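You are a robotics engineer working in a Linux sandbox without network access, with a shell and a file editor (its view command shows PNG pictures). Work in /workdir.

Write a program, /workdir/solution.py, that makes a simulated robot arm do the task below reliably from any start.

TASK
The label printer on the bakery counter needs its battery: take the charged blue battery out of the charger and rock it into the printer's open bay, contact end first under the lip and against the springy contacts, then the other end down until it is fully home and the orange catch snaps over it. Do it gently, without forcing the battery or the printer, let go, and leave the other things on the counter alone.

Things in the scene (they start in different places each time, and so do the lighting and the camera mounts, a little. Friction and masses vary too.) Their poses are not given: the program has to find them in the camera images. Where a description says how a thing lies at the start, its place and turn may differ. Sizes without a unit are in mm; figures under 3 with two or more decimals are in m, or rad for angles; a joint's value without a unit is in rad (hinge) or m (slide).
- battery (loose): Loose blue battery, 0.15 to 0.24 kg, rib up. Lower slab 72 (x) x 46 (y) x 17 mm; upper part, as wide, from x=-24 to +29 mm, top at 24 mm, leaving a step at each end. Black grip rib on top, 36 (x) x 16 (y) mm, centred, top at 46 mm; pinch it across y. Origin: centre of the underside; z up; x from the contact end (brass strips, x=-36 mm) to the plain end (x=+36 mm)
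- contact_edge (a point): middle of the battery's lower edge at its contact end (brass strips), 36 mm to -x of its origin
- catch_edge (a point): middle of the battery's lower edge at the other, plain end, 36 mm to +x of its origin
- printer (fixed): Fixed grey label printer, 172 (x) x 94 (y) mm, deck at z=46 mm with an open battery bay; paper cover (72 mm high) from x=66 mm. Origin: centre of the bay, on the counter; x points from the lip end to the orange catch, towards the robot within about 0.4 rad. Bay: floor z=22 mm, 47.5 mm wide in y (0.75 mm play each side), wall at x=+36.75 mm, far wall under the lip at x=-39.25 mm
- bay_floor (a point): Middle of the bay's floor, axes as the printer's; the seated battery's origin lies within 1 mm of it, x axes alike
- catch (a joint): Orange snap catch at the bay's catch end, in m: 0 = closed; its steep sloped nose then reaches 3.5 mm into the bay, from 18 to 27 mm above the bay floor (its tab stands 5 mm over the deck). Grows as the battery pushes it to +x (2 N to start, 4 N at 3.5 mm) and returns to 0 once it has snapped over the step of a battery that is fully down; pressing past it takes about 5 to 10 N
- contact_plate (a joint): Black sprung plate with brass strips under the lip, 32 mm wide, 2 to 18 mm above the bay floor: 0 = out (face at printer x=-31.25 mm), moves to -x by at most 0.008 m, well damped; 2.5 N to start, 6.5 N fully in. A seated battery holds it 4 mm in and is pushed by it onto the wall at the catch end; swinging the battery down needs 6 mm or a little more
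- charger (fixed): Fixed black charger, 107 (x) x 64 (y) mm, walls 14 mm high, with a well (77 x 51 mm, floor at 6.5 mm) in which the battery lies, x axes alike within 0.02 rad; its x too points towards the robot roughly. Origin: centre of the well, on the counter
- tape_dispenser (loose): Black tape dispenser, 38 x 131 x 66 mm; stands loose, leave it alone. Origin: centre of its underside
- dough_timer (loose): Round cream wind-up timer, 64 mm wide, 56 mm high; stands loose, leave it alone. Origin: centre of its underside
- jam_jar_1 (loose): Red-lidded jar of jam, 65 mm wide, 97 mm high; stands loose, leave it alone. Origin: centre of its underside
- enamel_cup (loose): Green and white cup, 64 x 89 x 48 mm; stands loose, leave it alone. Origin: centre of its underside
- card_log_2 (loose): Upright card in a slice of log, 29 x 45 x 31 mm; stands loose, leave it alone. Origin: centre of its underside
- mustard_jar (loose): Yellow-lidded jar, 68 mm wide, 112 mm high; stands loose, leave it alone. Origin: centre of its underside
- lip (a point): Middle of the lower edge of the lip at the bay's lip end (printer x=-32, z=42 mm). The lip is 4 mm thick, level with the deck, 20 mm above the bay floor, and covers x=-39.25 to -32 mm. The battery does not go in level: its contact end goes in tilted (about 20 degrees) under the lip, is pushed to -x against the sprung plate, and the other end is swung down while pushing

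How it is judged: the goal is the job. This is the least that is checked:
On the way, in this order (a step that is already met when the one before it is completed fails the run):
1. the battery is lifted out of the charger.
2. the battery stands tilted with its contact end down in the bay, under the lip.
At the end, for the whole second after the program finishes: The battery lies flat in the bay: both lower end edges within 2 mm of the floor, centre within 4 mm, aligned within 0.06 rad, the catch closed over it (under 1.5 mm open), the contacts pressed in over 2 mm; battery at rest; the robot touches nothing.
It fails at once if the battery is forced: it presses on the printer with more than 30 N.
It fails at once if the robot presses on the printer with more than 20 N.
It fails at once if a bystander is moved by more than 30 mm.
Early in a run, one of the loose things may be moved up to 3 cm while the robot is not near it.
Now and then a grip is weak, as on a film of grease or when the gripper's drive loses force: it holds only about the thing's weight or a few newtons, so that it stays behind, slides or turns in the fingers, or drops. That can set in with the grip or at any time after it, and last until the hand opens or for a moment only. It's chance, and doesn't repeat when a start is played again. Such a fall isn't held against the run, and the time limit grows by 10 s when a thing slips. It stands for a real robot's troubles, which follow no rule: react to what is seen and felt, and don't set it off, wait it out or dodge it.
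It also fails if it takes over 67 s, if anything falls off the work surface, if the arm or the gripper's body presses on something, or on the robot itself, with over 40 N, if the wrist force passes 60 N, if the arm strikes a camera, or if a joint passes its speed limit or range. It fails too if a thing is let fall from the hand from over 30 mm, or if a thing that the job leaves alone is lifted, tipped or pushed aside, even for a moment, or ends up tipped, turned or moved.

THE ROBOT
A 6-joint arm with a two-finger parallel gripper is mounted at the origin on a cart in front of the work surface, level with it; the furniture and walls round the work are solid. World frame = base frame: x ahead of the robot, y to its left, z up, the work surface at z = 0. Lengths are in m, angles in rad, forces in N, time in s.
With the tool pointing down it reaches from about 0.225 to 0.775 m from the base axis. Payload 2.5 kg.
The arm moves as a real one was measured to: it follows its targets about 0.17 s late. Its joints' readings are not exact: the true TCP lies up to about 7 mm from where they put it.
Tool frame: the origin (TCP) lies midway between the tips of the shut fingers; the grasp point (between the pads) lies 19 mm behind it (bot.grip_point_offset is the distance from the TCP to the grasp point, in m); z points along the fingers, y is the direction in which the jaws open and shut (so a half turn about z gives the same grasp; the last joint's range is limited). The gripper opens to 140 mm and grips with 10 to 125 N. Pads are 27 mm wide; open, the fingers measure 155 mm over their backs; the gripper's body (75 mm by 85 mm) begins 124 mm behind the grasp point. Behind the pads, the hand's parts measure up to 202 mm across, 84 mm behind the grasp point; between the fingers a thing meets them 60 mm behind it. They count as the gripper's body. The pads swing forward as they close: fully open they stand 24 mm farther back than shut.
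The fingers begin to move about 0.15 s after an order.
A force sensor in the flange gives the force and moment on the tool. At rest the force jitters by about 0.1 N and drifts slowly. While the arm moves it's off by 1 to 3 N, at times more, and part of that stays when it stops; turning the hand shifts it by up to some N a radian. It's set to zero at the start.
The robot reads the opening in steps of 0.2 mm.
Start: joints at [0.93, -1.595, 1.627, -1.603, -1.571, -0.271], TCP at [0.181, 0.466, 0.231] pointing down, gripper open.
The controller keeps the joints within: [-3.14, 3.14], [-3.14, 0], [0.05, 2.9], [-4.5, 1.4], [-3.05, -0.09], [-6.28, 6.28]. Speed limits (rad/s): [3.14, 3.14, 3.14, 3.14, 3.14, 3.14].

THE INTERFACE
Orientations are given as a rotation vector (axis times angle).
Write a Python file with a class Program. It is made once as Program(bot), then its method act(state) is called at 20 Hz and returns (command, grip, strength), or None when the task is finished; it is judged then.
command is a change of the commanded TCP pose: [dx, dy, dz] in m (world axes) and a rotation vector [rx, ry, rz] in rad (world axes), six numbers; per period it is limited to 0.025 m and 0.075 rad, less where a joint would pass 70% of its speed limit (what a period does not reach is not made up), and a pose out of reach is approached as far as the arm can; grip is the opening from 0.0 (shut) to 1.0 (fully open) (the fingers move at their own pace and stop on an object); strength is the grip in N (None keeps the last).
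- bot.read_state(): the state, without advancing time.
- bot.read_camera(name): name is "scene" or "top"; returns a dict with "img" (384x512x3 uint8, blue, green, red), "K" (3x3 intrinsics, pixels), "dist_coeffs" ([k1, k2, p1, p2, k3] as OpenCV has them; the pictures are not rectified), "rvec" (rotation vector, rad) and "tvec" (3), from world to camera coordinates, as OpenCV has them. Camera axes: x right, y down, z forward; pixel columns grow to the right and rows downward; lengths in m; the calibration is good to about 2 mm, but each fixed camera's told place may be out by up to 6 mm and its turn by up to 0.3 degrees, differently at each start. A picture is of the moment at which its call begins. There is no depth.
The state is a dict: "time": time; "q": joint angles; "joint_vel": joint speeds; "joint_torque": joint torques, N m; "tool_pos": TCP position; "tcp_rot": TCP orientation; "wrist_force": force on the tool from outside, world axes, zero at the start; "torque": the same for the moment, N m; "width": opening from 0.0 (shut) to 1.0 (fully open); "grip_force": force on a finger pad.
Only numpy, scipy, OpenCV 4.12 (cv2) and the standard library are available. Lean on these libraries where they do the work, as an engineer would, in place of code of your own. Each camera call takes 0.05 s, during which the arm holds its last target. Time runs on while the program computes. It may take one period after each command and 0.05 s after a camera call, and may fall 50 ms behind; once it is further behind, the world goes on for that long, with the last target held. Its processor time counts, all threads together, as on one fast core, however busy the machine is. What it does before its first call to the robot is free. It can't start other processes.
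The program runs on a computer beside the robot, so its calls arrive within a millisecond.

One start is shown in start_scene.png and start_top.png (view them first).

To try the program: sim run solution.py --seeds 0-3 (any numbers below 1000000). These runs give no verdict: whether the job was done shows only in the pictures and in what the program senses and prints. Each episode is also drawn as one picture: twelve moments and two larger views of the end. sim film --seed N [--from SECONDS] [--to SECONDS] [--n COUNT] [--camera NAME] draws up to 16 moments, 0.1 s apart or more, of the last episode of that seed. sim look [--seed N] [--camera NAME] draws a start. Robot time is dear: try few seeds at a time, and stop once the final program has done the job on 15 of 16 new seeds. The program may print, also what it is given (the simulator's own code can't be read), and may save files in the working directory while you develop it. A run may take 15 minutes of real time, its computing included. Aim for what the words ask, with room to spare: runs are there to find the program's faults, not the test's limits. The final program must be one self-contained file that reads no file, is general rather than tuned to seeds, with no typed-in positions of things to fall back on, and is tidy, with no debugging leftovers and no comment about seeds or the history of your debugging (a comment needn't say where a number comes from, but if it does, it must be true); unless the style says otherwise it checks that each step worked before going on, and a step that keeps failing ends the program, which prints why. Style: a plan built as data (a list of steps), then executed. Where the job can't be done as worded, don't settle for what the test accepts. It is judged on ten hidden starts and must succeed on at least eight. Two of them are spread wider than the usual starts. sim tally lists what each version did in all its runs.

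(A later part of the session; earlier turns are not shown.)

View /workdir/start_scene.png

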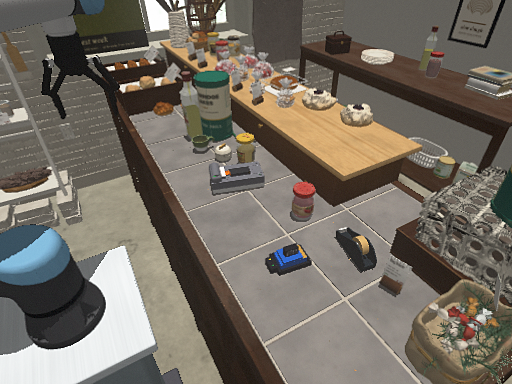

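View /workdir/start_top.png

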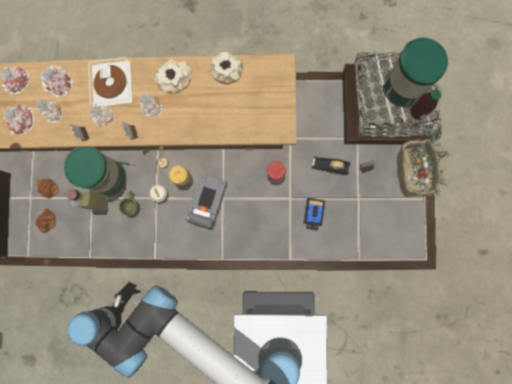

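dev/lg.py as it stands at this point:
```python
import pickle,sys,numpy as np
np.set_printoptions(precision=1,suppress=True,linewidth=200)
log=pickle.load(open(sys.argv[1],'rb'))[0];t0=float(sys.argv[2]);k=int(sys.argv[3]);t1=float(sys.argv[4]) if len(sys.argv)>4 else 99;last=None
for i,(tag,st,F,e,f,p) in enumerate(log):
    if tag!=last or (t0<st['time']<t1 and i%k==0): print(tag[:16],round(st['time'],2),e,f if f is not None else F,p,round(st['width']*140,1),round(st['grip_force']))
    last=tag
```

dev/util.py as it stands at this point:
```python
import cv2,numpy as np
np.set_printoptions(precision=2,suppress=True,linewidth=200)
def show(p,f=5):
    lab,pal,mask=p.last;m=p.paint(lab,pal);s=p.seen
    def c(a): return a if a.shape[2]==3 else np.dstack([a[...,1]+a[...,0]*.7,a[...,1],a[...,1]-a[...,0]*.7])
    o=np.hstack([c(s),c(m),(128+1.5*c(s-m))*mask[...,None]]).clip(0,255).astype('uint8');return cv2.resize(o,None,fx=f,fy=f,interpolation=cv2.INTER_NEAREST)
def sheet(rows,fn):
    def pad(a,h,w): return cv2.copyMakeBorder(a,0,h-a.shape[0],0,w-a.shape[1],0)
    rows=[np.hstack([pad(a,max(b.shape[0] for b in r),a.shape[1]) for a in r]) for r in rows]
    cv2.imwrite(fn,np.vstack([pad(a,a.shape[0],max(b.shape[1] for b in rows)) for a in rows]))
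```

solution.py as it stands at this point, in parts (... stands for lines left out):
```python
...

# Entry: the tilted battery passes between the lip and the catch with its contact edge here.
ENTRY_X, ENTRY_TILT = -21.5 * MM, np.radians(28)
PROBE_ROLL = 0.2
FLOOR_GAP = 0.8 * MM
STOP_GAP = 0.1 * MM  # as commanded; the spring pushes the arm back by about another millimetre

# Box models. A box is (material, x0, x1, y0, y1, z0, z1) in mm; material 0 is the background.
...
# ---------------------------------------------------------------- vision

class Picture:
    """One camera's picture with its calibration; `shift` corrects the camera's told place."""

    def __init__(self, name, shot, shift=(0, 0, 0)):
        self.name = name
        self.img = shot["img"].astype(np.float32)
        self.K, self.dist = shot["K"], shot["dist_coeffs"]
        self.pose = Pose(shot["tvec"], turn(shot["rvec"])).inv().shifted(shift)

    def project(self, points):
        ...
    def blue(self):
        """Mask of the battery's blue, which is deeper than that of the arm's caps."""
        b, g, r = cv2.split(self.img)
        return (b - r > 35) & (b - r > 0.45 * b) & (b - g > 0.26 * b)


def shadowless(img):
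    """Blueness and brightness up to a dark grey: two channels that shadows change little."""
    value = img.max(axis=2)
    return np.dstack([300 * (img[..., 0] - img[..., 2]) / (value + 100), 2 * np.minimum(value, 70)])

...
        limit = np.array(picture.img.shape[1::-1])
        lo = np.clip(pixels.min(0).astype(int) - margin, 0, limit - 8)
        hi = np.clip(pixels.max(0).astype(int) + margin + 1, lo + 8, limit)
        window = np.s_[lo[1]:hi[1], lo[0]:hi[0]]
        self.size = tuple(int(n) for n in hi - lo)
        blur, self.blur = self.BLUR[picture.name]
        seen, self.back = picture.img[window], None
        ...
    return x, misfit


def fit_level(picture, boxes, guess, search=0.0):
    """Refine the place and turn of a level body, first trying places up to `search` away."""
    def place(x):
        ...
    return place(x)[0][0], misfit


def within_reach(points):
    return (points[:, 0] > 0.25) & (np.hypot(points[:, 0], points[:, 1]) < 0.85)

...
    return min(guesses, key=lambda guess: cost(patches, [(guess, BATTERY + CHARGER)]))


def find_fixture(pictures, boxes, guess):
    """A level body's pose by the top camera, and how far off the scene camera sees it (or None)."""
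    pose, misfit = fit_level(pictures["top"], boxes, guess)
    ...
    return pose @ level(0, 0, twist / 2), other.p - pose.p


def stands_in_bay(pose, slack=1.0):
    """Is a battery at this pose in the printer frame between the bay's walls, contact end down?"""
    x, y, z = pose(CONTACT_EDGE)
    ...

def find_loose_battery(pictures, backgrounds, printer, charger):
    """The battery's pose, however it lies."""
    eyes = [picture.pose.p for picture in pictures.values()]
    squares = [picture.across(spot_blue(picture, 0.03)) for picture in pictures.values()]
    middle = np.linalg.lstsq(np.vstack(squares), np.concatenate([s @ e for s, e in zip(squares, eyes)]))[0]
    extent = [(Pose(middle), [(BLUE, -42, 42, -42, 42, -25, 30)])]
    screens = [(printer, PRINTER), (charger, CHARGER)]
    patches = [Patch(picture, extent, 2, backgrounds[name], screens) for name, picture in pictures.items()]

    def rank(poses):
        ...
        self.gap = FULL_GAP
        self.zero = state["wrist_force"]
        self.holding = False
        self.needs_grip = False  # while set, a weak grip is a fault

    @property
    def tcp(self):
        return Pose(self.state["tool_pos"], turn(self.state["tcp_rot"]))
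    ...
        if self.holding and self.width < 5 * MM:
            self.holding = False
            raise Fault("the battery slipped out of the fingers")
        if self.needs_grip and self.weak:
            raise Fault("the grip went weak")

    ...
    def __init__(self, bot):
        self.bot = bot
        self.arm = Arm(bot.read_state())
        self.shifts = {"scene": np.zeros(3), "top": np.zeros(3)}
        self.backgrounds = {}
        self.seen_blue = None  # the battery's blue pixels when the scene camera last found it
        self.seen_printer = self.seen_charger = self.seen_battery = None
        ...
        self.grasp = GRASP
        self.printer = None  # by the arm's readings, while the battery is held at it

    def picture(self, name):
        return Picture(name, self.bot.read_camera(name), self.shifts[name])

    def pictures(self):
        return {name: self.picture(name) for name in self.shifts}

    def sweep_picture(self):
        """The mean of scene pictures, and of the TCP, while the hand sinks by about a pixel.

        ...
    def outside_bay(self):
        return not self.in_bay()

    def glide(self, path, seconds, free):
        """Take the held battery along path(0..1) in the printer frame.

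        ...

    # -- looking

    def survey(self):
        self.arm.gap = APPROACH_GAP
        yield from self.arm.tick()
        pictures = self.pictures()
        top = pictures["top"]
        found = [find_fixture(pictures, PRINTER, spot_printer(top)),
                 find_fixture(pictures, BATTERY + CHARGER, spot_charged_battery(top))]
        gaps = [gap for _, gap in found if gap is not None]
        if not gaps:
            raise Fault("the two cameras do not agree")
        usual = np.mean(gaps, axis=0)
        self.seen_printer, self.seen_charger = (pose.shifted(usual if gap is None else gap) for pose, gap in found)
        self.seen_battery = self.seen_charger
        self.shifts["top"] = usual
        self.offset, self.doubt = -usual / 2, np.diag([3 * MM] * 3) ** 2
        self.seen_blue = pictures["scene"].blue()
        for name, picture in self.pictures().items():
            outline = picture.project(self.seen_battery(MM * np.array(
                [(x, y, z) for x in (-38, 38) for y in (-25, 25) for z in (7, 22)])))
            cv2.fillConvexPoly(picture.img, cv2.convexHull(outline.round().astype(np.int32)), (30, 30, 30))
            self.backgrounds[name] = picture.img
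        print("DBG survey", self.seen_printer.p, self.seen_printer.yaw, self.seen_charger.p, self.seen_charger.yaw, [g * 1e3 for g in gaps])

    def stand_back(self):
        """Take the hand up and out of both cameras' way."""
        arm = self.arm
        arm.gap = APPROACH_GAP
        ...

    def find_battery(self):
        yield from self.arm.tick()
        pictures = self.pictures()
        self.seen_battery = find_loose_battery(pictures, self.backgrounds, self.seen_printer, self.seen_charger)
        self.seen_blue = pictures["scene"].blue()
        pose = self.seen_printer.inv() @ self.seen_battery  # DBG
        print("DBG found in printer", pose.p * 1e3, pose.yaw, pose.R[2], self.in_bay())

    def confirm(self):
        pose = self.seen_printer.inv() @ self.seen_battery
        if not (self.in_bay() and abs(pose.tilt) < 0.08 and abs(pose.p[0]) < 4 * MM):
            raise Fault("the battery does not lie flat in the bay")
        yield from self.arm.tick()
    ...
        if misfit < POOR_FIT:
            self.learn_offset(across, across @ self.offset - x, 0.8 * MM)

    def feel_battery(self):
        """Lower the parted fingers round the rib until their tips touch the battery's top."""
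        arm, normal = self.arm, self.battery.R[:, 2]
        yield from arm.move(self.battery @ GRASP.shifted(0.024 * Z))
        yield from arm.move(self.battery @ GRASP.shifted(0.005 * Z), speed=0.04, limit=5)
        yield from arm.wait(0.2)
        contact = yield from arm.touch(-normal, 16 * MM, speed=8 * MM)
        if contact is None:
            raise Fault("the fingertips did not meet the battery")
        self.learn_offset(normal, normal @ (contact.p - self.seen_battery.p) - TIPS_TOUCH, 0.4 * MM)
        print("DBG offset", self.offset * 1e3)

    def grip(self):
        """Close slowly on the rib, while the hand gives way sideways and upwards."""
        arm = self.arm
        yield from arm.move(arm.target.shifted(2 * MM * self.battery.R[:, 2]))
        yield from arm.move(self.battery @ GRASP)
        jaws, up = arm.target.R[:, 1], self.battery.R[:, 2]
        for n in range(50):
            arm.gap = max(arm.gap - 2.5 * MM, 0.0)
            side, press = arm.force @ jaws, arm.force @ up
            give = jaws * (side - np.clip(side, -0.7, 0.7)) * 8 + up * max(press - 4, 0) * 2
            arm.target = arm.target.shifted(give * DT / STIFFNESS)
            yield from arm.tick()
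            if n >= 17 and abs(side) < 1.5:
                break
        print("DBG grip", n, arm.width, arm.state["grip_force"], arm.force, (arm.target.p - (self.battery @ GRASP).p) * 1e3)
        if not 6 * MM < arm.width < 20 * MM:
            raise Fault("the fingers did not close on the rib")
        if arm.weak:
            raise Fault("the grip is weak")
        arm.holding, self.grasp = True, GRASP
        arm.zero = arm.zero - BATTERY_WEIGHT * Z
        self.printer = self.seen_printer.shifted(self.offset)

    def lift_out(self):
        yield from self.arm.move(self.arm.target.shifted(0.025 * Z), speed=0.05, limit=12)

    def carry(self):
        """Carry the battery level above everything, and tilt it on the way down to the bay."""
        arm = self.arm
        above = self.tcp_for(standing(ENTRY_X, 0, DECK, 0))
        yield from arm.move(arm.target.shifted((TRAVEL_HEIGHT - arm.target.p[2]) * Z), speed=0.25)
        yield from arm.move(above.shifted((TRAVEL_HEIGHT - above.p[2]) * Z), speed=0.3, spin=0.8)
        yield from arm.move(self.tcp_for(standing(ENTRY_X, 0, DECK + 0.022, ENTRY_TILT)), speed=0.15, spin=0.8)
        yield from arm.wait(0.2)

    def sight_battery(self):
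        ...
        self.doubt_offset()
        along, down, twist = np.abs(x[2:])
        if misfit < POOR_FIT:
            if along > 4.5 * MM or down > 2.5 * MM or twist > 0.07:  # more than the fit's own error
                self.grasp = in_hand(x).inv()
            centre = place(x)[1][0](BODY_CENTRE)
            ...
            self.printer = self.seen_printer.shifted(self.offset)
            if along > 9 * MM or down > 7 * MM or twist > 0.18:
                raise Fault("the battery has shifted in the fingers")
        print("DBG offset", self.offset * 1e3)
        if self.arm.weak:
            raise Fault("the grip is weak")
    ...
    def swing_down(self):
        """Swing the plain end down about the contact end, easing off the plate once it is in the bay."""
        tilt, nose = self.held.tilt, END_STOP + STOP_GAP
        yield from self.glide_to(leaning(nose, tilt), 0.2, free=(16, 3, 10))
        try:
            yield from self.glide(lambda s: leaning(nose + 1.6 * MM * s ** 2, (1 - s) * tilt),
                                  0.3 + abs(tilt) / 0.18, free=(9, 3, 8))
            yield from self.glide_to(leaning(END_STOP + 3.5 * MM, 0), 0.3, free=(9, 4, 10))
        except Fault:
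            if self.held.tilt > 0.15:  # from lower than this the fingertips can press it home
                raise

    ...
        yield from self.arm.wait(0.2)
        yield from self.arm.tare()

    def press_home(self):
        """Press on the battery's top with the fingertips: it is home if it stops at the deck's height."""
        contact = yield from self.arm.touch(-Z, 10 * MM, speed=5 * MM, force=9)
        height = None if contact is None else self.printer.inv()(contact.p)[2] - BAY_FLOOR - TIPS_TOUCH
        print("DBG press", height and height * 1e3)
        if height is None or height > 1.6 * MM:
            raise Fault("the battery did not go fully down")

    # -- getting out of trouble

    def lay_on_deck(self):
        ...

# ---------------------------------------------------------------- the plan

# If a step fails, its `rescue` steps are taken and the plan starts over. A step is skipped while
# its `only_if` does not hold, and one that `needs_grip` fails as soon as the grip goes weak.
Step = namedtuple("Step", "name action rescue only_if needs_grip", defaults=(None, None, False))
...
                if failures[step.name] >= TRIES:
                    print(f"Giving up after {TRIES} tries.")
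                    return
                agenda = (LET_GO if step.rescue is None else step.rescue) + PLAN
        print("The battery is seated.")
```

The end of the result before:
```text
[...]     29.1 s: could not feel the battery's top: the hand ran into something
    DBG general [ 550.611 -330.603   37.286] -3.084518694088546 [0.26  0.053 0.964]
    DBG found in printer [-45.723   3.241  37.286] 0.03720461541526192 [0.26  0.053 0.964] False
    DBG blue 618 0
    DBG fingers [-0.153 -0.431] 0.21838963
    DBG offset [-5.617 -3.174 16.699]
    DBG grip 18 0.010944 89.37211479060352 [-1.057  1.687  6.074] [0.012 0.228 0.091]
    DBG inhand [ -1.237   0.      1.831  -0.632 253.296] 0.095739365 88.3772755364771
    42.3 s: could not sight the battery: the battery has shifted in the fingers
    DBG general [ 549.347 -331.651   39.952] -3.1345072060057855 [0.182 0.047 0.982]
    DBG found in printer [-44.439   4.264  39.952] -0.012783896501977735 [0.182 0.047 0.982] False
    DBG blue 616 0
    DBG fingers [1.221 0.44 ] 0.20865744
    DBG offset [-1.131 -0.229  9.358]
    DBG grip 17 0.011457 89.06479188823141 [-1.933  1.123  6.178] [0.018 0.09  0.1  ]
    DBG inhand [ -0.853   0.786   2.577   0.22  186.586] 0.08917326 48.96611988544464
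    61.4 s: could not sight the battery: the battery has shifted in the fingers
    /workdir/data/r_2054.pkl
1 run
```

```bash
cd /workdir; python3 dev/lg.py data/r_1979.pkl 37.3 2 42 | awk '$0~/ (3[7-9]|4[01])\./' | cut -c1-130; cat > dev/t5.py <<'E'
import sys;sys.path.insert(0,'/workdir');sys.path.insert(0,'/workdir/dev')
import solution as S
from solution import *;from util import *
import pickle,glob,time
rows=[]
for f in sorted(glob.glob('data/r_*.pkl')):
    log,shots,_,_=pickle.load(open(f,'rb'));P={n:Picture(n,c) for t,n,c,st in shots[:2]};o=[];r=[]
    for M,sp in((PRINTER,spot_printer),(BATTERY+CHARGER,spot_charged_battery)):
        g=sp(P['top']);a,m=fit_level(P['top'],M,g);b,m2=fit_level(P['scene'],M,a,.015)
        o.append('%s %s dyaw %.3f mis %.2f %.2f'%((a.p*1e3)[:2],((b.p-a.p)*1e3)[:2],(a.inv()@b).yaw,m,m2))
        if '2054' in f:
            for n,q in(('top',a),('scene',b)):
                p=Patch(P[n],[(q,M)],10);mm=p.match([(q,M)]);p.last=(p.cast([(q,M)])[0],mm.palette,mm.used);rows.append([show(p,5)])
    print(f,*o)
sheet(rows,'dev/c.png')
E
python3 dev/t5.py
```

View /workdir/dev/c.png

```text
lift the battery 9.47 [  40.1 -349.1    6.9    0. ] [ 1.4 -1.5  8. ] [-584.6   21.1    5.3] 11.1 90
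carry it to the  10.22 [  40.1 -349.1   33.1    0. ] [-0.4 -0.4 -0.7] [-584.6   21.1    5.3] 11.1 89
feel the battery 37.37 [-33.8   0.6  32.8  -0.5] [0.1 0.3 0.1] [-585.9   21.3    1.9] 36.1 0
feel the battery 37.47 [-33.9   0.6  29.8  -0.5] [-0.   0.4  0.3] [-585.9   21.3    1.9] 36.1 0
feel the battery 37.57 [-33.9   0.6  28.1  -0.5] [ 0.1 -0.  -0.4] [-585.9   21.3    1.9] 36.1 0
feel the battery 37.67 [-33.9   0.6  27.8  -0.5] [0.5 0.1 0.1] [-585.9   21.3    1.9] 36.1 0
feel the battery 37.77 [-33.9   0.6  27.8  -0.5] [ 0.3 -0.   0. ] [-585.9   21.3    1.9] 36.1 0
feel the battery 37.87 [-33.9   0.6  27.4  -0.5] [ 0.4  0.2 -0. ] [-585.9   21.3    1.9] 36.1 0
feel the battery 37.97 [-33.9   0.6  26.6  -0.5] [-0.  -0.1  0.2] [-585.9   21.3    1.9] 36.1 0
feel the battery 38.07 [-33.9   0.6  25.8  -0.5] [ 0.1  0.3 -0.3] [-585.9   21.3    1.9] 36.1 0
feel the battery 38.17 [-33.9   0.6  25.   -0.5] [ 0.2  0.1 -0.1] [-585.9   21.3    1.9] 36.1 0
feel the battery 38.27 [-33.9   0.6  24.2  -0.5] [ 0.1  0.  -0.2] [-585.9   21.3    1.9] 36.1 0
feel the battery 38.37 [-33.9   0.6  23.4  -0.5] [ 0.3 -0.3  0.2] [-585.9   21.3    1.9] 36.1 0
feel the battery 38.47 [-33.9   0.6  22.6  -0.5] [ 0.2 -0.   0.3] [-585.9   21.3    1.9] 36.1 0
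feel the battery 38.57 [-33.9   0.6  21.8  -0.5] [0.3 0.1 0. ] [-585.9   21.3    1.9] 36.1 0
feel the battery 38.67 [-33.9   0.6  21.   -0.5] [ 0.1 -0.1  0. ] [-585.9   21.3    1.9] 36.1 0
feel the battery 38.77 [-33.9   0.6  20.2  -0.5] [ 0.2  0.2 -0.2] [-585.9   21.3    1.9] 36.1 0
feel the battery 38.87 [-33.9   0.6  19.4  -0.5] [ 0.1  0.4 -0.1] [-585.9   21.3    1.9] 36.1 0
feel the battery 38.97 [-34.    0.6  18.6  -0.5] [0.4 0.1 0.2] [-585.9   21.3    1.9] 36.1 0
feel the battery 39.07 [-34.    0.6  17.8  -0.5] [ 0.  -0.1  0.2] [-585.9   21.3    1.9] 36.1 0
grip the rib 39.17 [-33.9   0.6  19.7  -0.5] [ 0.6 -0.2  2.6] [-585.9   21.3    1.9] 36.1 1
grip the rib 39.27 [-34.1   0.2  21.4  -0.5] [ 2.3 -0.6  4.2] [-585.9   21.3    1.9] 36.1 2
grip the rib 39.37 [-34.3  -0.1  22.   -0.5] [ 0.2  0.  -0.3] [-585.9   21.3    1.9] 36.1 0
grip the rib 39.47 [-34.3  -0.1  22.   -0.5] [0.1 0.3 0.2] [-585.9   21.3    1.9] 36.1 0
grip the rib 39.57 [-34.3  -0.1  22.   -0.5] [ 0.5 -0.5 -0.1] [-585.9   21.3    1.9] 33.5 0
grip the rib 39.67 [-34.3  -0.1  22.   -0.5] [ 0.1 -0.2 -0.7] [-585.9   21.3    1.9] 28.6 0
grip the rib 39.77 [-34.3  -0.1  22.   -0.5] [-0.  -0.2 -0.1] [-585.9   21.3    1.9] 23.6 0
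grip the rib 39.87 [-34.3  -0.1  22.   -0.5] [-0.  -0.  -0.2] [-585.9   21.3    1.9] 18.6 0
grip the rib 39.97 [-34.3  -0.2  22.   -0.5] [ 2.7 -1.8  2.9] [-585.9   21.3    1.9] 14.5 28
grip the rib 40.07 [-34.3  -0.3  22.1  -0.5] [ 6.6 -2.4  8.9] [-585.9   21.3    1.9] 11.6 83
grip the rib 40.17 [-34.3  -0.4  22.2  -0.5] [ 6.5 -1.8  8.1] [-585.9   21.3    1.9] 11.3 89
take over in the 40.27 [-34.4   0.   22.   -0.5] [ 5.4 -0.9  8.7] [-586.1   20.8    5.6] 11.3 88
push it under th 40.32 [-34.4  -0.   22.2  -0.5] [ 4.8 -0.9  8. ] [-586.1   20.8    5.6] 11.3 88
push it under th 40.37 [-34.4  -0.   22.4  -0.5] [ 4.4 -0.6  7.7] [-586.1   20.8    5.6] 11.3 88
push it under th 40.47 [-34.4  -0.   22.8  -0.5] [2.6 0.4 3.7] [-586.1   20.8    5.6] 11.3 88
push it under th 40.57 [-34.7  -0.   22.8  -0.5] [-1.6  0.5 -2.1] [-586.1   20.8    5.6] 11.3 88
push it under th 40.67 [-35.3  -0.   22.8  -0.5] [-1.4  1.1 -3.2] [-586.1   20.8    5.6] 11.3 88
push it under th 40.77 [-35.9  -0.   22.8  -0.5] [3.6 0.3 1.5] [-586.1   20.8    5.6] 11.3 88
push it under th 40.87 [-36.5  -0.   22.8  -0.5] [ 6.3 -0.3  3.3] [-586.1   20.8    5.6] 11.3 89
push it under th 40.97 [-37.1   0.   22.8  -0.5] [ 6.7 -0.3  3.8] [-586.1   20.8    5.6] 11.3 89
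push it under th 41.07 [-37.7   0.   22.8  -0.5] [ 7.3 -0.3  4.2] [-586.1   20.8    5.6] 11.3 89
push it under th 41.17 [-38.3   0.   22.8  -0.5] [ 7.1 -0.1  4.7] [-586.1   20.8    5.6] 11.3 89
push it under th 41.27 [-38.9   0.   22.8  -0.5] [7.6 0.1 5.1] [-586.1   20.8    5.6] 11.3 89
push it under th 41.37 [-39.5   0.   22.8  -0.5] [ 7.9 -0.3  5.1] [-586.1   20.8    5.6] 11.3 89
push it under th 41.47 [-40.1   0.   22.8  -0.5] [ 8.2 -0.2  5.6] [-586.1   20.8    5.6] 11.3 89
swing it down 41.57 [-40.2   0.   22.8  -0.5] [15.5 -0.7 11.8] [-584.4   20.8    5.6] 11.3 90
let go 41.67 [-40.2   0.   22.8  -0.5] [13.3  0.1  8.6] [-584.4   20.8    5.7] 11.3 90
let go 41.77 [-40.2   0.   22.8  -0.5] [5.7 0.4 2.8] [-584.4   20.8    5.7] 11.3 89
let go 41.87 [-40.2   0.   22.8  -0.5] [ 1.  -0.1  1.6] [-584.4   20.8    5.7] 21.2 0
let go 41.97 [-40.2   0.   22.8  -0.5] [-0.1 -0.2  1.8] [-584.4   20.8    5.7] 25.0 0
data/r_1003.pkl [536.53 189.81] [4.68 4.22] dyaw -0.003 mis 0.06 0.08 [ 510.65 -101.39] [3.56 1.07] dyaw 0.006 mis 0.16 0.15
data/r_1449.pkl [ 484.74 -270.87] [  5.8  -10.23] dyaw 0.002 mis 0.07 0.08 [453.39 154.97] [  6.17 -10.  ] dyaw 0.025 mis 0.14 0.22
data/r_1603.pkl [ 527.11 -336.13] [3.3  8.69] dyaw -0.001 mis 0.12 0.11 [575.58 152.94] [6.61 7.37] dyaw 0.021 mis 0.15 0.19
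data/r_1979.pkl [ 559.11 -163.19] [-1.41 -7.48] dyaw 0.001 mis 0.08 0.07 [580.69 206.96] [-2.42 -9.  ] dyaw 0.024 mis 0.15 0.13
data/r_2054.pkl [ 489.97 -334.74] [14.86  6.47] dyaw -0.010 mis 0.06 0.16 [583.7  199.02] [2.7  5.03] dyaw 0.063 mis 0.26 0.23
data/r_206.pkl [561.62 210.34] [-2.1   3.85] dyaw -0.011 mis 0.07 0.07 [646.79 -22.08] [-1.68  1.45] dyaw -0.000 mis 0.13 0.11
data/r_2098.pkl [569.6  231.24] [ 1.37 -3.18] dyaw -0.003 mis 0.08 0.08 [ 558.34 -207.78] [ 1.87 -2.07] dyaw 0.004 mis 0.27 0.38
data/r_2147.pkl [ 550.49 -193.73] [ 0.2  -9.87] dyaw 0.008 mis 0.07 0.09 [474.21 224.16] [ 2.01 -9.44] dyaw -0.022 mis 0.15 0.12
data/r_2784.pkl [465.11 258.99] [ 3.75 -6.  ] dyaw -0.008 mis 0.08 0.11 [ 524.01 -269.99] [ 0.56 -8.48] dyaw 0.008 mis 0.18 0.23
data/r_3067.pkl [543.31  59.52] [6.86 0.54] dyaw 0.005 mis 0.08 0.06 [ 437.88 -305.73] [ 7.89 -1.04] dyaw -0.002 mis 0.11 0.21
data/r_3297.pkl [ 524.09 -139.72] [-10.09  -7.63] dyaw -0.004 mis 0.09 0.10 [496.56 339.09] [-10.98  -9.31] dyaw -0.012 mis 0.10 0.13
data/r_3314.pkl [ 483.6  -121.74] [-6.11 -0.67] dyaw 0.004 mis 0.10 0.08 [568.32 331.16] [-6.52  0.27] dyaw 0.009 mis 0.11 0.19
data/r_932.pkl [ 612.34 -108.91] [0.85 0.21] dyaw -0.004 mis 0.09 0.06 [621.99  93.29] [ 1.59 -0.01] dyaw 0.024 mis 0.12 0.13
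```

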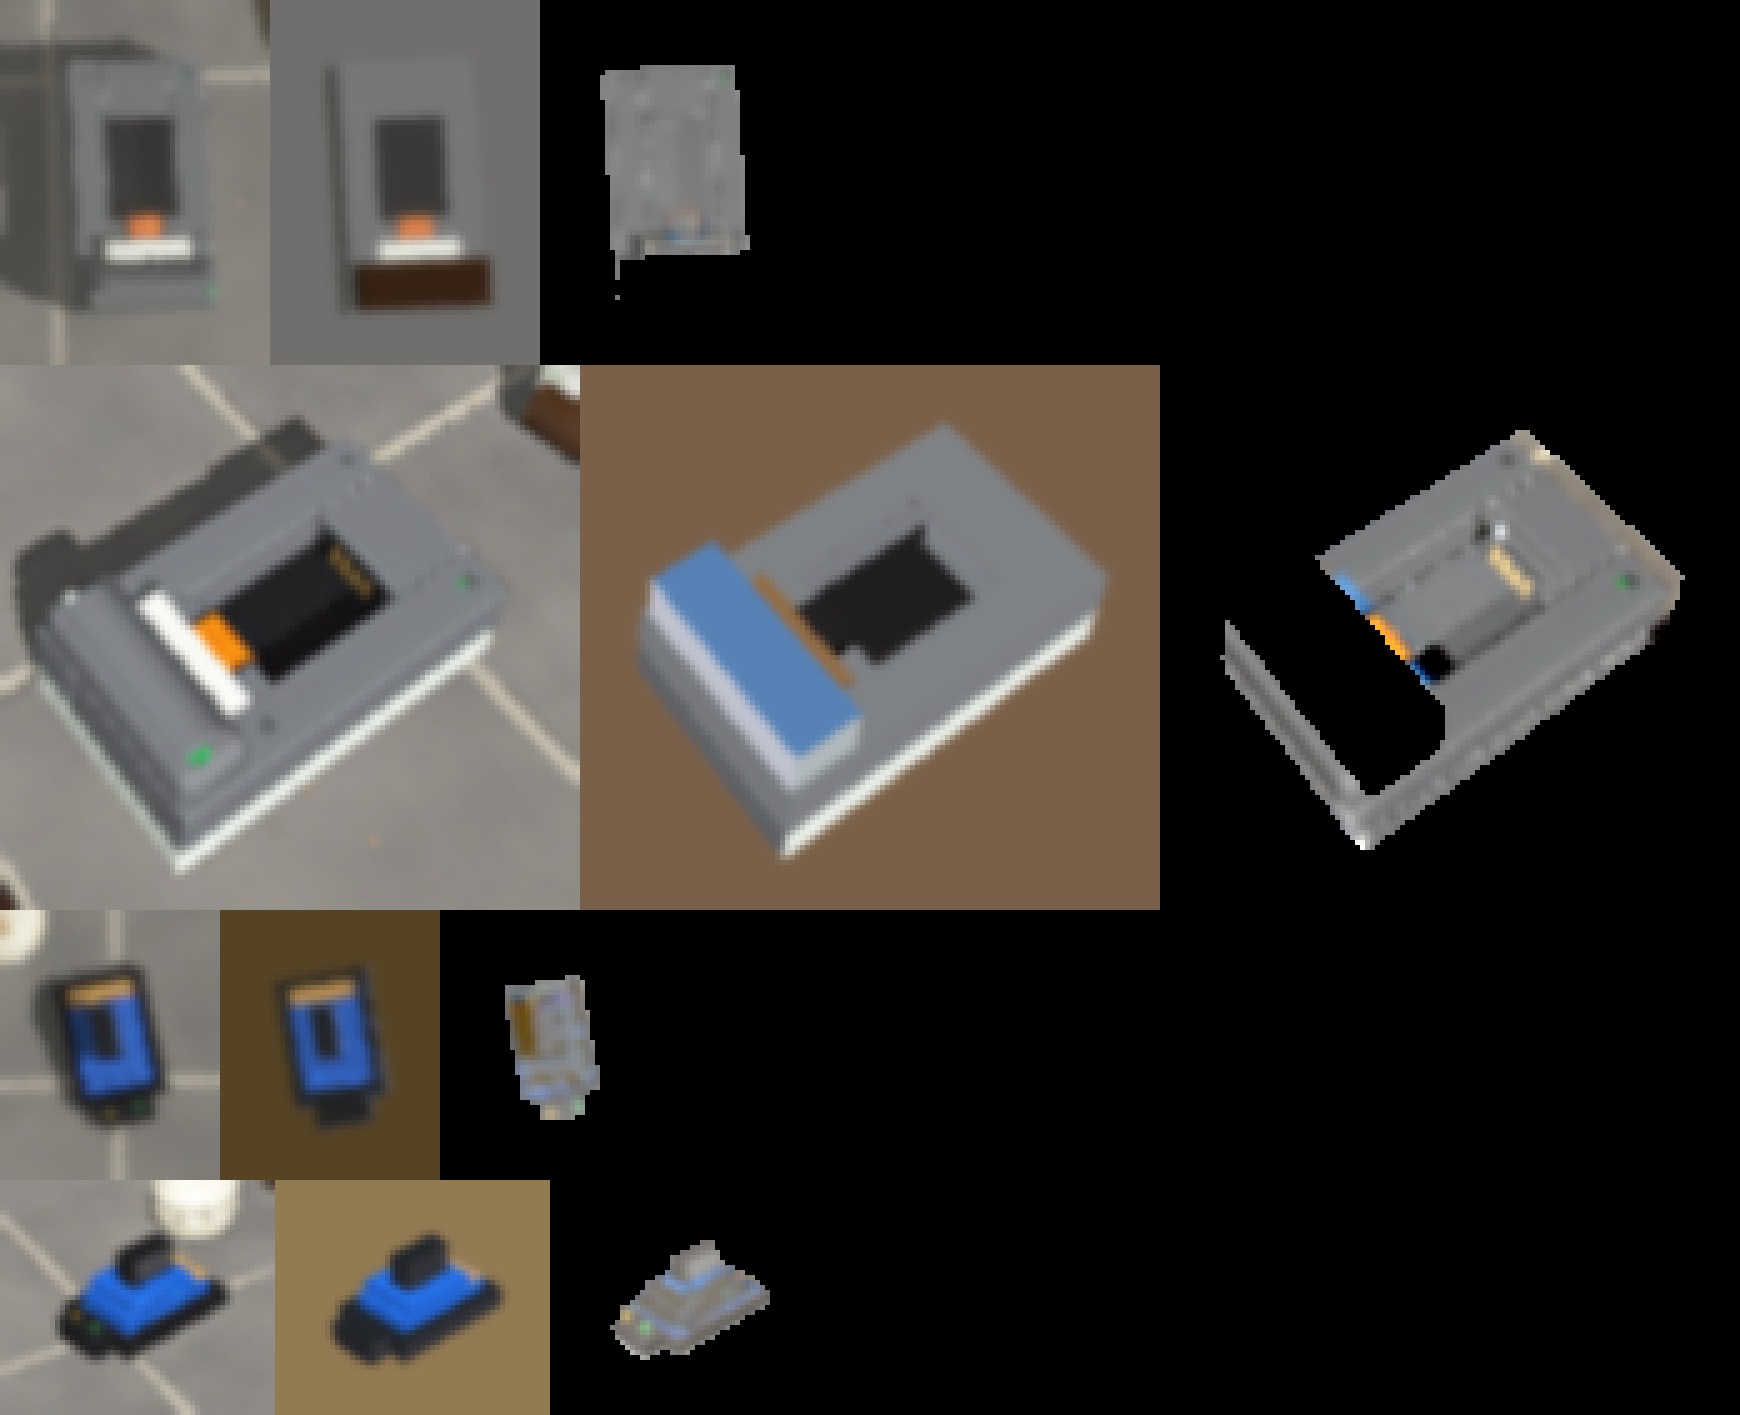

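```bash
cd /workdir; cat > dev/ed.py <<'E'
s=open('/workdir/solution.py').read()
def rep(a,b):
    global s
    assert s.count(a)==1,(s.count(a),a)
    s=s.replace(a,b)
def between(a,b,new):
    global s
    i=s.index(a);j=s.index(b,i);s=s[:i]+new+s[j:]
def save(): open('/workdir/solution.py','w').write(s)
E
cat > /tmp/e.py <<'E'
import sys;sys.path.insert(0,'/workdir/dev')
from ed import *
rep('''        return (b - r > 35) & (b - r > 0.45 * b) & (b - g > 0.26 * b)
''','''        return (b - r > 35) & (b - r > 0.45 * b) & (b - g > 0.26 * b)

    def orange(self):
        b, g, r = cv2.split(self.img)
        return (r > 110) & (b < 0.4 * r) & (g > 0.35 * r) & (g < 0.72 * r)
''')
rep('''        window = np.s_[lo[1]:hi[1], lo[0]:hi[0]]
''','''        self.corner, window = lo, np.s_[lo[1]:hi[1], lo[0]:hi[0]]
''')
between('def fit_level','def within_reach','''def fit_level(picture, boxes, guess, background):
    """Refine the place and turn of a level body."""
    def place(x):
        return [(guess @ level(*x), boxes)]

    patches = [Patch(picture, place((0, 0, 0)), 4, background)]
    x, misfit = fit(patches, place, (2 * MM, 2 * MM, 0.03), (0.03, 0.03, 0.3), 10)
    return place(x)[0][0], misfit


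def align_colour(picture, boxes, guess, material, mask):
    """Slide a level body until its parts of one material are centred on the mask of their colour."""
    patch = Patch(picture, [(guess, boxes)], 4)
    labels, _ = patch.cast([(guess, boxes)])
    expected = (np.argwhere(labels // 3 == material)[:, ::-1] + 0.5) / patch.SUBSAMPLES - 0.5 + patch.corner
    seen = np.argwhere(mask)[:, ::-1]
    seen = seen[((seen > expected.min(0) - 12) & (seen < expected.max(0) + 12)).all(1)]
    if len(seen) < 4:
        return guess
    here, there = picture.on_plane([expected.mean(0), seen.mean(0)], 0.04)
    return guess.shifted(there - here)


''')
between('def find_fixture','def stands_in_bay','''def find_fixture(top, scene, boxes, guess, material, mask, background=None):
    """A level body's pose by the top camera, and how far off the scene camera sees it (or None)."""
    pose, misfit = fit_level(top, boxes, guess, background)
    if misfit > POOR_FIT:
        raise Fault("the top picture does not fit the model")
    other, misfit = fit_level(scene, boxes, align_colour(scene, boxes, pose, material, mask), background)
    twist = (pose.inv() @ other).yaw
    print("DBG fixture", (other.p - pose.p) * 1e3, round(twist, 3), misfit)
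    if misfit > POOR_FIT or abs(twist) > 0.07:
        return pose, None
    return pose @ level(0, 0, twist / 2), other.p - pose.p


''')
between('    def survey','    def stand_back','''    def survey(self):
        self.arm.gap = APPROACH_GAP
        yield from self.arm.tick()
        top, scene = self.picture("top"), self.picture("scene")
        self.seen_blue = scene.blue()
        counter = np.full_like(top.img, 140)
        found = [find_fixture(top, scene, PRINTER, spot_printer(top), CATCH, scene.orange()),
                 find_fixture(top, scene, BATTERY + CHARGER, spot_charged_battery(top), BLUE, self.seen_blue, counter)]
        agreed = [shift for _, shift in found if shift is not None]
        if not agreed:
            raise Fault("the two cameras do not agree")
        found = [(pose, agreed[0] if shift is None else shift) for pose, shift in found]
        self.seen_printer, self.seen_charger = (pose.shifted(shift) for pose, shift in found)
        self.seen_battery = self.seen_charger
        self.top_shifts = [(pose.p, shift) for pose, shift in found]
        self.offset, self.doubt = -found[1][1] / 2, np.diag([3 * MM] * 3) ** 2

        # The backgrounds show the counter as it will be with the charger empty.
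        body = MM * np.array([(x, y, z) for x in (-38, 38) for y in (-25, 25) for z in (7, 22)])
        for picture, pose in ((top, found[1][0]), (scene, self.seen_battery)):
            outline = cv2.convexHull(picture.project(pose(body)).round().astype(np.int32))
            self.backgrounds[picture.name] = cv2.fillConvexPoly(picture.img, outline, (30, 30, 30))
        print("DBG survey", self.seen_printer.p, self.seen_printer.yaw, self.seen_charger.p, self.seen_charger.yaw)

''')
rep('''        self.shifts = {"scene": np.zeros(3), "top": np.zeros(3)}
''','''        self.top_shifts = []  # (place, shift that makes the top camera agree with the scene camera there)
''')
between('    def picture(self','    def sweep_picture','''    def picture(self, name):
        return Picture(name, self.bot.read_camera(name))

''')
rep('''; `shift` corrects the camera's told place.''','.')
rep("def __init__(self, name, shot, shift=(0, 0, 0)):","def __init__(self, name, shot):")
rep(".inv().shifted(shift)",".inv()")
between('        pictures = self.pictures()\n        self.seen_battery','        pose = self.seen_printer.inv() @ self.seen_battery  # DBG','''        top, scene = self.picture("top"), self.picture("scene")
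        near = spot_blue(top, 0.03)
        top.pose = top.pose.shifted(min(self.top_shifts, key=lambda entry: np.linalg.norm(entry[0] - near))[1])
        self.seen_battery = find_loose_battery([top, scene], self.backgrounds, self.seen_printer, self.seen_charger)
        self.seen_blue = scene.blue()
''')
rep("eyes = [picture.pose.p for picture in pictures.values()]","eyes = [picture.pose.p for picture in pictures]")
rep("0.03)) for picture in pictures.values()]","0.03)) for picture in pictures]")
rep("backgrounds[name], screens) for name, picture in pictures.items()]","backgrounds[picture.name], screens) for picture in pictures]")
rep('''    def glide(self''','''    def needs_swing(self):
        return self.outside_bay() or (self.seen_printer.inv() @ self.seen_battery).tilt > PRESSABLE_TILT

    def swing_in_bay(self):
        return self.in_bay() and self.needs_swing()

    def glide(self''')
rep("PROBE_ROLL = 0.2\n","PROBE_ROLL = 0.2\nPRESSABLE_TILT = 0.15  # from below this the fingertips can press the battery home\n")
rep("abs(pose.tilt) < 0.08 and","abs(pose.tilt) < 0.05 and")
between('    def feel_battery','    def lift_out','''    def feel_battery(self):
        """Lower the parted fingers round the rib until their tips touch the battery's top."""
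        arm, normal = self.arm, self.battery.R[:, 2]
        margin = 2 * MM + 3 * np.sqrt(normal @ self.doubt @ normal)
        yield from arm.move(self.battery @ GRASP.shifted(0.024 * Z))
        yield from arm.move(self.battery @ GRASP.shifted(margin * Z), speed=0.04, limit=5)
        yield from arm.wait(0.1)
        contact = yield from arm.touch(-normal, 2 * margin + 4 * MM, speed=8 * MM)
        if contact is None:
            raise Fault("the fingertips did not meet the battery")
        self.learn_offset(normal, normal @ (contact.p - self.seen_battery.p) - TIPS_TOUCH, 0.4 * MM)
        print("DBG offset", self.offset * 1e3)
        yield from arm.move(arm.target.shifted(2 * MM * normal))
        yield from arm.move(self.battery @ GRASP)

    def grip(self):
        """Close slowly on the rib, while the hand gives way sideways and upwards."""
        arm = self.arm
        jaws, up = arm.target.R[:, 1], self.battery.R[:, 2]
        for n in range(50):
            arm.gap = max(arm.gap - 2.5 * MM, 0.0)
            side, press = arm.force @ jaws, arm.force @ up
            give = jaws * (side - np.clip(side, -0.7, 0.7)) * 8 + up * max(press - 1.5, 0) * 4
            arm.target = arm.target.shifted(give * DT / STIFFNESS)
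            yield from arm.tick()
            if n >= 17 and abs(side) < 1.5:
                break
        print("DBG grip", n, arm.width, arm.state["grip_force"], arm.force, (arm.target.p - (self.battery @ GRASP).p) * 1e3)
        if not 6 * MM < arm.width < 20 * MM:
            raise Fault("the fingers did not close on the rib")
        arm.holding, arm.was_weak, self.grasp = True, False, GRASP
        self.printer = self.seen_printer.shifted(self.offset)

    def check_grip(self):
        yield from self.arm.tick()
        if self.arm.weak:
            raise Fault("the grip is weak")
        self.arm.zero = self.arm.zero - BATTERY_WEIGHT * Z

    def reopen(self):
        self.arm.holding = False
        self.arm.gap = APPROACH_GAP
        yield from self.arm.wait(0.4)
        yield from self.arm.move(self.battery @ GRASP)

''')
rep('''        self.needs_grip = False  # while set, a weak grip is a fault
''','''        self.needs_grip = False  # while set, a weak grip is a fault
        self.was_weak = False  # at any time since the fingers last closed
''')
rep('''        if self.needs_grip and self.weak:''','''        self.was_weak |= self.weak
        if self.needs_grip and self.weak:''')
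between("            if along > 4.5 * MM","        print(\"DBG offset\", self.offset * 1e3)\n        if self.arm.weak",'''            # Small shifts are within the fit's own error, unless the grip has been weak.
            shifted = along > 7 * MM or down > 6 * MM or twist > 0.15
            if shifted or self.arm.was_weak:
                self.grasp = in_hand(x).inv()
            centre = place(x)[1][0](BODY_CENTRE)
            self.learn_offset(across, across @ ((tcp @ self.grasp.inv())(BODY_CENTRE) - centre), 0.8 * MM)
            self.printer = self.seen_printer.shifted(self.offset)
            if shifted:
                raise Fault("the battery has shifted in the fingers")
''')
rep('''        yield from self.glide_to(leaning(nose, tilt), 0.2, free=(16, 3, 10))
        try:
''','''        try:
            yield from self.glide_to(leaning(nose, tilt), 0.2, free=(16, 3, 10))
''')
rep("if self.held.tilt > 0.15:  # from lower than this the fingertips can press it home","if self.held.tilt > PRESSABLE_TILT:")
between('    def press_home','    # -- getting out','''    def press_home(self):
        """Press on the battery's top with the fingertips, so that the catch is sure to snap over."""
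        contact = yield from self.arm.touch(-Z, 14 * MM, speed=5 * MM, force=9)
        if contact is None:
            raise Fault("the fingertips did not meet the battery")
        print("DBG press", (self.printer.inv()(contact.p)[2] - BAY_FLOOR - TIPS_TOUCH) * 1e3)

''')
between('# If a step fails','TRIES =','''# If a step fails, its `rescue` steps are taken, and the plan goes on from the step named in
# `resume`, or else starts over. A step is skipped while its `only_if` does not hold. One that
# `needs_grip` fails as soon as the grip goes weak.
Step = namedtuple("Step", "name action rescue only_if needs_grip resume", defaults=(None, None, False, None))

LOOK_AGAIN = [Step("stand back", Job.stand_back), Step("find the battery", Job.find_battery)]
LET_GO = [Step("let go", Job.let_go)] + LOOK_AGAIN
PUT_BACK = [Step("set the battery down", Job.set_down)] + LET_GO
PUT_ASIDE = [Step("lay the battery on the deck", Job.lay_on_deck)] + PUT_BACK
REOPEN = [Step("open the fingers", Job.reopen)]

PLAN = [
    Step("survey the counter", Job.survey, [], lambda job: job.seen_printer is None),
    Step("reach over the battery", Job.reach, LOOK_AGAIN),
    Step("sight the fingers", Job.sight_fingers, LOOK_AGAIN),
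    Step("feel the battery's top", Job.feel_battery, LOOK_AGAIN),
    Step("grip the rib", Job.grip, LET_GO, Job.needs_swing),
    Step("hold it firmly", Job.check_grip, REOPEN, Job.needs_swing, resume="grip the rib"),
    Step("lift the battery out", Job.lift_out, PUT_BACK, Job.outside_bay, needs_grip=True),
    Step("carry it to the printer", Job.carry, PUT_ASIDE, Job.outside_bay),
    Step("sight the battery", Job.sight_battery, PUT_ASIDE, Job.outside_bay),
    Step("feel the bay's walls", Job.feel_walls, PUT_ASIDE, Job.outside_bay, needs_grip=True),
    Step("lower the contact end into the bay", Job.enter, PUT_BACK, Job.outside_bay, needs_grip=True),
    Step("feel the bay's floor", Job.feel_floor, LET_GO, Job.outside_bay, needs_grip=True),
    Step("take over in the bay", Job.take_over, LET_GO, Job.swing_in_bay, needs_grip=True),
    Step("push it under the lip", Job.push_in, LET_GO, Job.needs_swing, needs_grip=True),
    Step("swing it down", Job.swing_down, LET_GO, Job.needs_swing, needs_grip=True),
    Step("let go", Job.let_go, LOOK_AGAIN),
    Step("press it home", Job.press_home, LOOK_AGAIN),
    Step("stand back", Job.stand_back, LOOK_AGAIN),
    Step("find the battery", Job.find_battery, LOOK_AGAIN),
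    Step("confirm that it is seated", Job.confirm, []),
]
''')
rep('''                agenda = (LET_GO if step.rescue is None else step.rescue) + PLAN
''','''                resume = [entry.name for entry in PLAN].index(step.resume) if step.resume else 0
                agenda = (LET_GO if step.rescue is None else step.rescue) + PLAN[resume:]
''')
rep("TRIES = 3","TRIES = 4")
save()
E
python3 /tmp/e.py; sed -i 's/,j.shifts)/,j.top_shifts)/' dev/wrap.py; cat > dev/t5.py <<'E'
import sys;sys.path.insert(0,'/workdir');sys.path.insert(0,'/workdir/dev')
from solution import *;from util import *
import pickle,glob,time
class Bot:
    def __init__(s,shots): s.sh=shots;s.sel=None
    def read_state(s): return s.sh[0][3]
    def read_camera(s,n): return [c for t,m,c,st in (s.sel or s.sh) if m==n][0]
for f in sorted(glob.glob('data/r_*.pkl')):
    log,shots,_,_=pickle.load(open(f,'rb'));print(f);b=Bot(shots);j=Job(b);t=time.process_time()
    list(j.survey());print('t',time.process_time()-t)
    F=[e for e in shots if e[0].startswith('find')]
    for i in range(0,min(len(F),6),2):
        b.sel=F[i:i+2];list(j.find_battery())
E
OMP_NUM_THREADS=1 python3 dev/t5.py
```

```text
data/r_1003.pkl
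DBG fixture [4.81 4.33 0.  ] -0.0 0.081551015
DBG fixture [4.67 0.53 0.  ] -0.011 0.18615198
DBG survey [0.54 0.19 0.  ] 2.8598960624657512 [ 0.51 -0.1   0.01] -2.825398116280509
t 0.7214947939999999
DBG general [540.8  195.51  22.67] 2.8469912048429658 [-0.02 -0.03  1.  ]
DBG found in printer [ 1.17  0.   23.09] -6.803001573030617e-17 [-0.02  0.    1.  ] True
data/r_1449.pkl
DBG fixture [  5.78 -10.25   0.  ] 0.003 0.078094065
DBG fixture [  6.24 -11.04   0.  ] 0.041 0.33420593
DBG survey [ 0.49 -0.28  0.  ] -2.782776054106245 [0.46 0.14 0.01] -2.937940702020487
t 0.9703392320000002
DBG general [ 488.98 -281.36   22.6 ] -2.7731246741644546 [0.01 0.01 1.  ]
DBG found in printer [ 1.92  0.   23.4 ] -4.4531965528169885e-17 [0.02 0.   1.  ] True
data/r_1603.pkl
DBG fixture [3.26 8.69 0.  ] -0.002 0.10482001
DBG fixture [6.8  7.03 0.  ] 0.01 0.30403197
DBG survey [ 0.53 -0.33  0.  ] 3.0174835345191653 [0.58 0.16 0.01] -2.7858702531740196
t 1.0118585169999994
DBG general [ 534.04 -229.91   -0.44] 3.120933437613059 [-0.   -0.01  1.  ]
DBG found in printer [  8.79 -96.94   0.  ] 0.10276153777081656 [0. 0. 1.] False
DBG general [ 528.68 -327.26   22.75] 3.0265418194451703 [ 0.01 -0.01  1.  ]
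DBG found in printer [ 1.39  0.   22.41] -1.033700308733843e-17 [-0.  0.  1.] True
data/r_1979.pkl
DBG fixture [-1.42 -7.46  0.  ] 0.002 0.06766492
DBG fixture [-2.26 -9.04  0.  ] 0.037 0.22512794
DBG survey [ 0.56 -0.17  0.  ] 2.8848878999339362 [0.58 0.2  0.01] 2.498675148433185
t 0.706032811
DBG general [ 556.22 -171.05   22.54] 2.8679676165241417 [-0.02  0.03  1.  ]
DBG found in printer [ 1.31 -0.   22.31] -7.040576276841178e-17 [-0.01  0.    1.  ] True
DBG general [ 556.39 -170.79   22.4 ] 2.867112327661704 [-0.01  0.02  1.  ]
DBG found in printer [ 1.3  -0.   22.25] -9.867719717895131e-17 [-0.01  0.    1.  ] True
DBG general [ 556.37 -170.99   22.33] 2.864524320443298 [-0.02  0.03  1.  ]
DBG found in printer [ 1.28  0.   22.22] -5.434388322145885e-17 [-0.01  0.    1.  ] True
data/r_2054.pkl
DBG fixture [2.07 6.26 0.  ] -0.007 0.10227728
DBG fixture [5.12 4.36 0.  ] -0.019 0.28869396
DBG survey [ 0.49 -0.33  0.  ] -3.1203967379022215 [0.59 0.2  0.01] -2.9422464561431187
t 0.9134264450000007
DBG general [ 553.06 -327.95   45.55] -3.0959599548742665 [0.03 0.01 1.  ]
DBG found in printer [-61.37   0.59  46.  ] 0.01419018511303812 [0. 0. 1.] False
DBG general [ 551.01 -329.99   45.18] -3.025042922076652 [0.05 0.02 1.  ]
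DBG found in printer [-59.63   2.51  46.  ] 0.08269521965603827 [0. 0. 1.] False
DBG general [ 549.62 -331.66   45.59] -3.111356182442655 [0.02 0.01 1.  ]
DBG found in printer [-57.76   4.25  46.  ] 0.0017025906553759724 [0. 0. 1.] False
data/r_206.pkl
DBG fixture [-1.98  3.81 -0.  ] -0.007 0.07119012
DBG fixture [-1.51  1.51  0.  ] 0.007 0.14494097
DBG survey [ 0.56  0.21 -0.  ] 2.7484858700445796 [ 0.64 -0.02  0.01] -2.573961092527972
t 0.730491150999999
DBG general [559.63 215.85  22.93] 2.7415725070013233 [-0.02 -0.07  1.  ]
DBG found in printer [ 0.96 -0.   22.85] -6.766887318358293e-17 [-0.01  0.    1.  ] True
data/r_2098.pkl
DBG fixture [ 1.17 -3.03  0.  ] -0.003 0.07769567
DBG fixture [ 3.16 -0.95  0.  ] 0.003 0.3262217
DBG survey [0.57 0.23 0.  ] 2.7657660558045563 [ 0.56 -0.21  0.01] 2.4174565301643094
t 0.5877027169999991
DBG general [570.4  229.51  22.94] 2.743477757419596 [-0.04 -0.08  1.  ]
DBG found in printer [ 1.34  0.   21.92] -1.6621315383067303e-17 [-0.02  0.    1.  ] True
data/r_2147.pkl
DBG fixture [ 0.08 -9.8   0.  ] 0.006 0.08132732
DBG fixture [ 1.75 -9.36  0.  ] 0.021 0.23888606
DBG survey [ 0.55 -0.2   0.  ] 2.8023021855447308 [0.48 0.21 0.01] -2.929850706477561
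t 0.6608792439999966
DBG general [ 542.18 -199.92   34.39] 2.7659621447224065 [0.45 0.04 0.89]
DBG found in printer [ 9.81 -0.   36.53] 1.3453388873706978e-17 [0.45 0.   0.89] True
DBG general [ 542.33 -199.78   34.35] 2.777085129768093 [0.45 0.03 0.89]
DBG found in printer [ 9.65 -0.   36.42] 2.6466650747504762e-17 [0.45 0.   0.89] True
DBG general [ 549.92 -202.5    21.81] 2.8072813932651526 [-0.01  0.01  1.  ]
DBG found in printer [ 1.17 -0.   22.5 ] -2.218006759591302e-17 [-0.01  0.    1.  ] True
data/r_2784.pkl
DBG fixture [ 4.1  -6.14  0.  ] -0.009 0.109298766
DBG fixture [ 0.7  -7.83  0.  ] -0.011 0.30073237
DBG survey [0.47 0.25 0.  ] 2.7736096898561855 [ 0.52 -0.28  0.01] -3.1017100863413627
t 0.7939803540000021
DBG general [468.73 253.67  24.09] 2.7743464557556865 [-0.03 -0.03  1.  ]
DBG found in printer [ 0.92  0.   24.04] -1.8169210043634143e-18 [-0.02  0.    1.  ] True
data/r_3067.pkl
DBG fixture [7.04 0.39 0.  ] 0.003 0.06280732
DBG fixture [ 7.96 -0.82  0.  ] -0.013 0.28637397
DBG survey [0.55 0.06 0.  ] 3.0375858480943636 [ 0.45 -0.31  0.01] 3.05169147673953
t 0.832696201000001
DBG general [544.87  55.2   56.95] 0.08917769986151217 [-0.33 -0.93  0.15]
DBG found in printer [ 4.96  5.26 56.95] -2.9484081482328515 [-0.33 -0.93  0.15] False
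DBG general [545.84  54.11  58.33] -2.9846546781256333 [0.44 0.89 0.11]
DBG found in printer [ 3.88  6.24 58.33] 0.2609447809595897 [0.44 0.89 0.11] False
DBG general [545.87  54.08  58.31] -2.9845067764256705 [0.44 0.89 0.11]
DBG found in printer [ 3.85  6.27 58.31] 0.26109268265955254 [0.44 0.89 0.11] False
data/r_3297.pkl
DBG fixture [-10.1   -7.58   0.  ] -0.002 0.099095404
DBG fixture [-10.97  -9.81   0.  ] 0.01 0.2922185
DBG survey [ 0.51 -0.15  0.  ] 2.794164242602303 [0.49 0.33 0.01] -3.0392288634895857
t 0.6958026260000025
DBG general [ 505.52 -144.04   35.02] 2.777861284917172 [0.44 0.04 0.9 ]
DBG found in printer [ 9.23  0.   35.99] -6.048251596951725e-17 [0.44 0.   0.9 ] True
DBG general [ 505.52 -144.08   34.93] 2.781169712908238 [0.44 0.04 0.9 ]
DBG found in printer [ 9.23  0.   36.02] -1.2238711639483226e-17 [0.44 0.   0.9 ] True
DBG general [ 513.09 -146.08   21.65] 2.792185016218097 [-0.    0.02  1.  ]
DBG found in printer [ 1.7  -0.   22.66] -1.8671600775062275e-17 [0.01 0.   1.  ] True
data/r_3314.pkl
DBG fixture [-6.  -0.6  0. ] 0.003 0.07944858
DBG fixture [-6.96 -1.16  0.  ] 0.016 0.31511152
DBG survey [ 0.48 -0.12  0.  ] 2.9495997353377374 [0.56 0.33 0.01] 2.5689575435506153
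t 0.7239768869999992
DBG general [ 476.67 -122.     22.52] 2.9469484669610715 [-0.01  0.01  1.  ]
DBG found in printer [ 0.72 -0.   22.98] -3.4174182466265005e-17 [-0.02  0.    1.  ] True
data/r_932.pkl
DBG fixture [0.93 0.2  0.  ] -0.005 0.058599412
DBG fixture [2.31 0.46 0.  ] 0.026 0.16074586
DBG survey [ 0.61 -0.11  0.  ] -2.8500074202847103 [0.62 0.09 0.01] 2.771900645796508
t 0.7272184159999995
DBG general [ 611.71 -108.25   22.4 ] -2.84088064671139 [0.01 0.02 1.  ]
DBG found in printer [ 1.66 -0.   23.44] 1.588483025570858e-16 [0. 0. 1.] True
```

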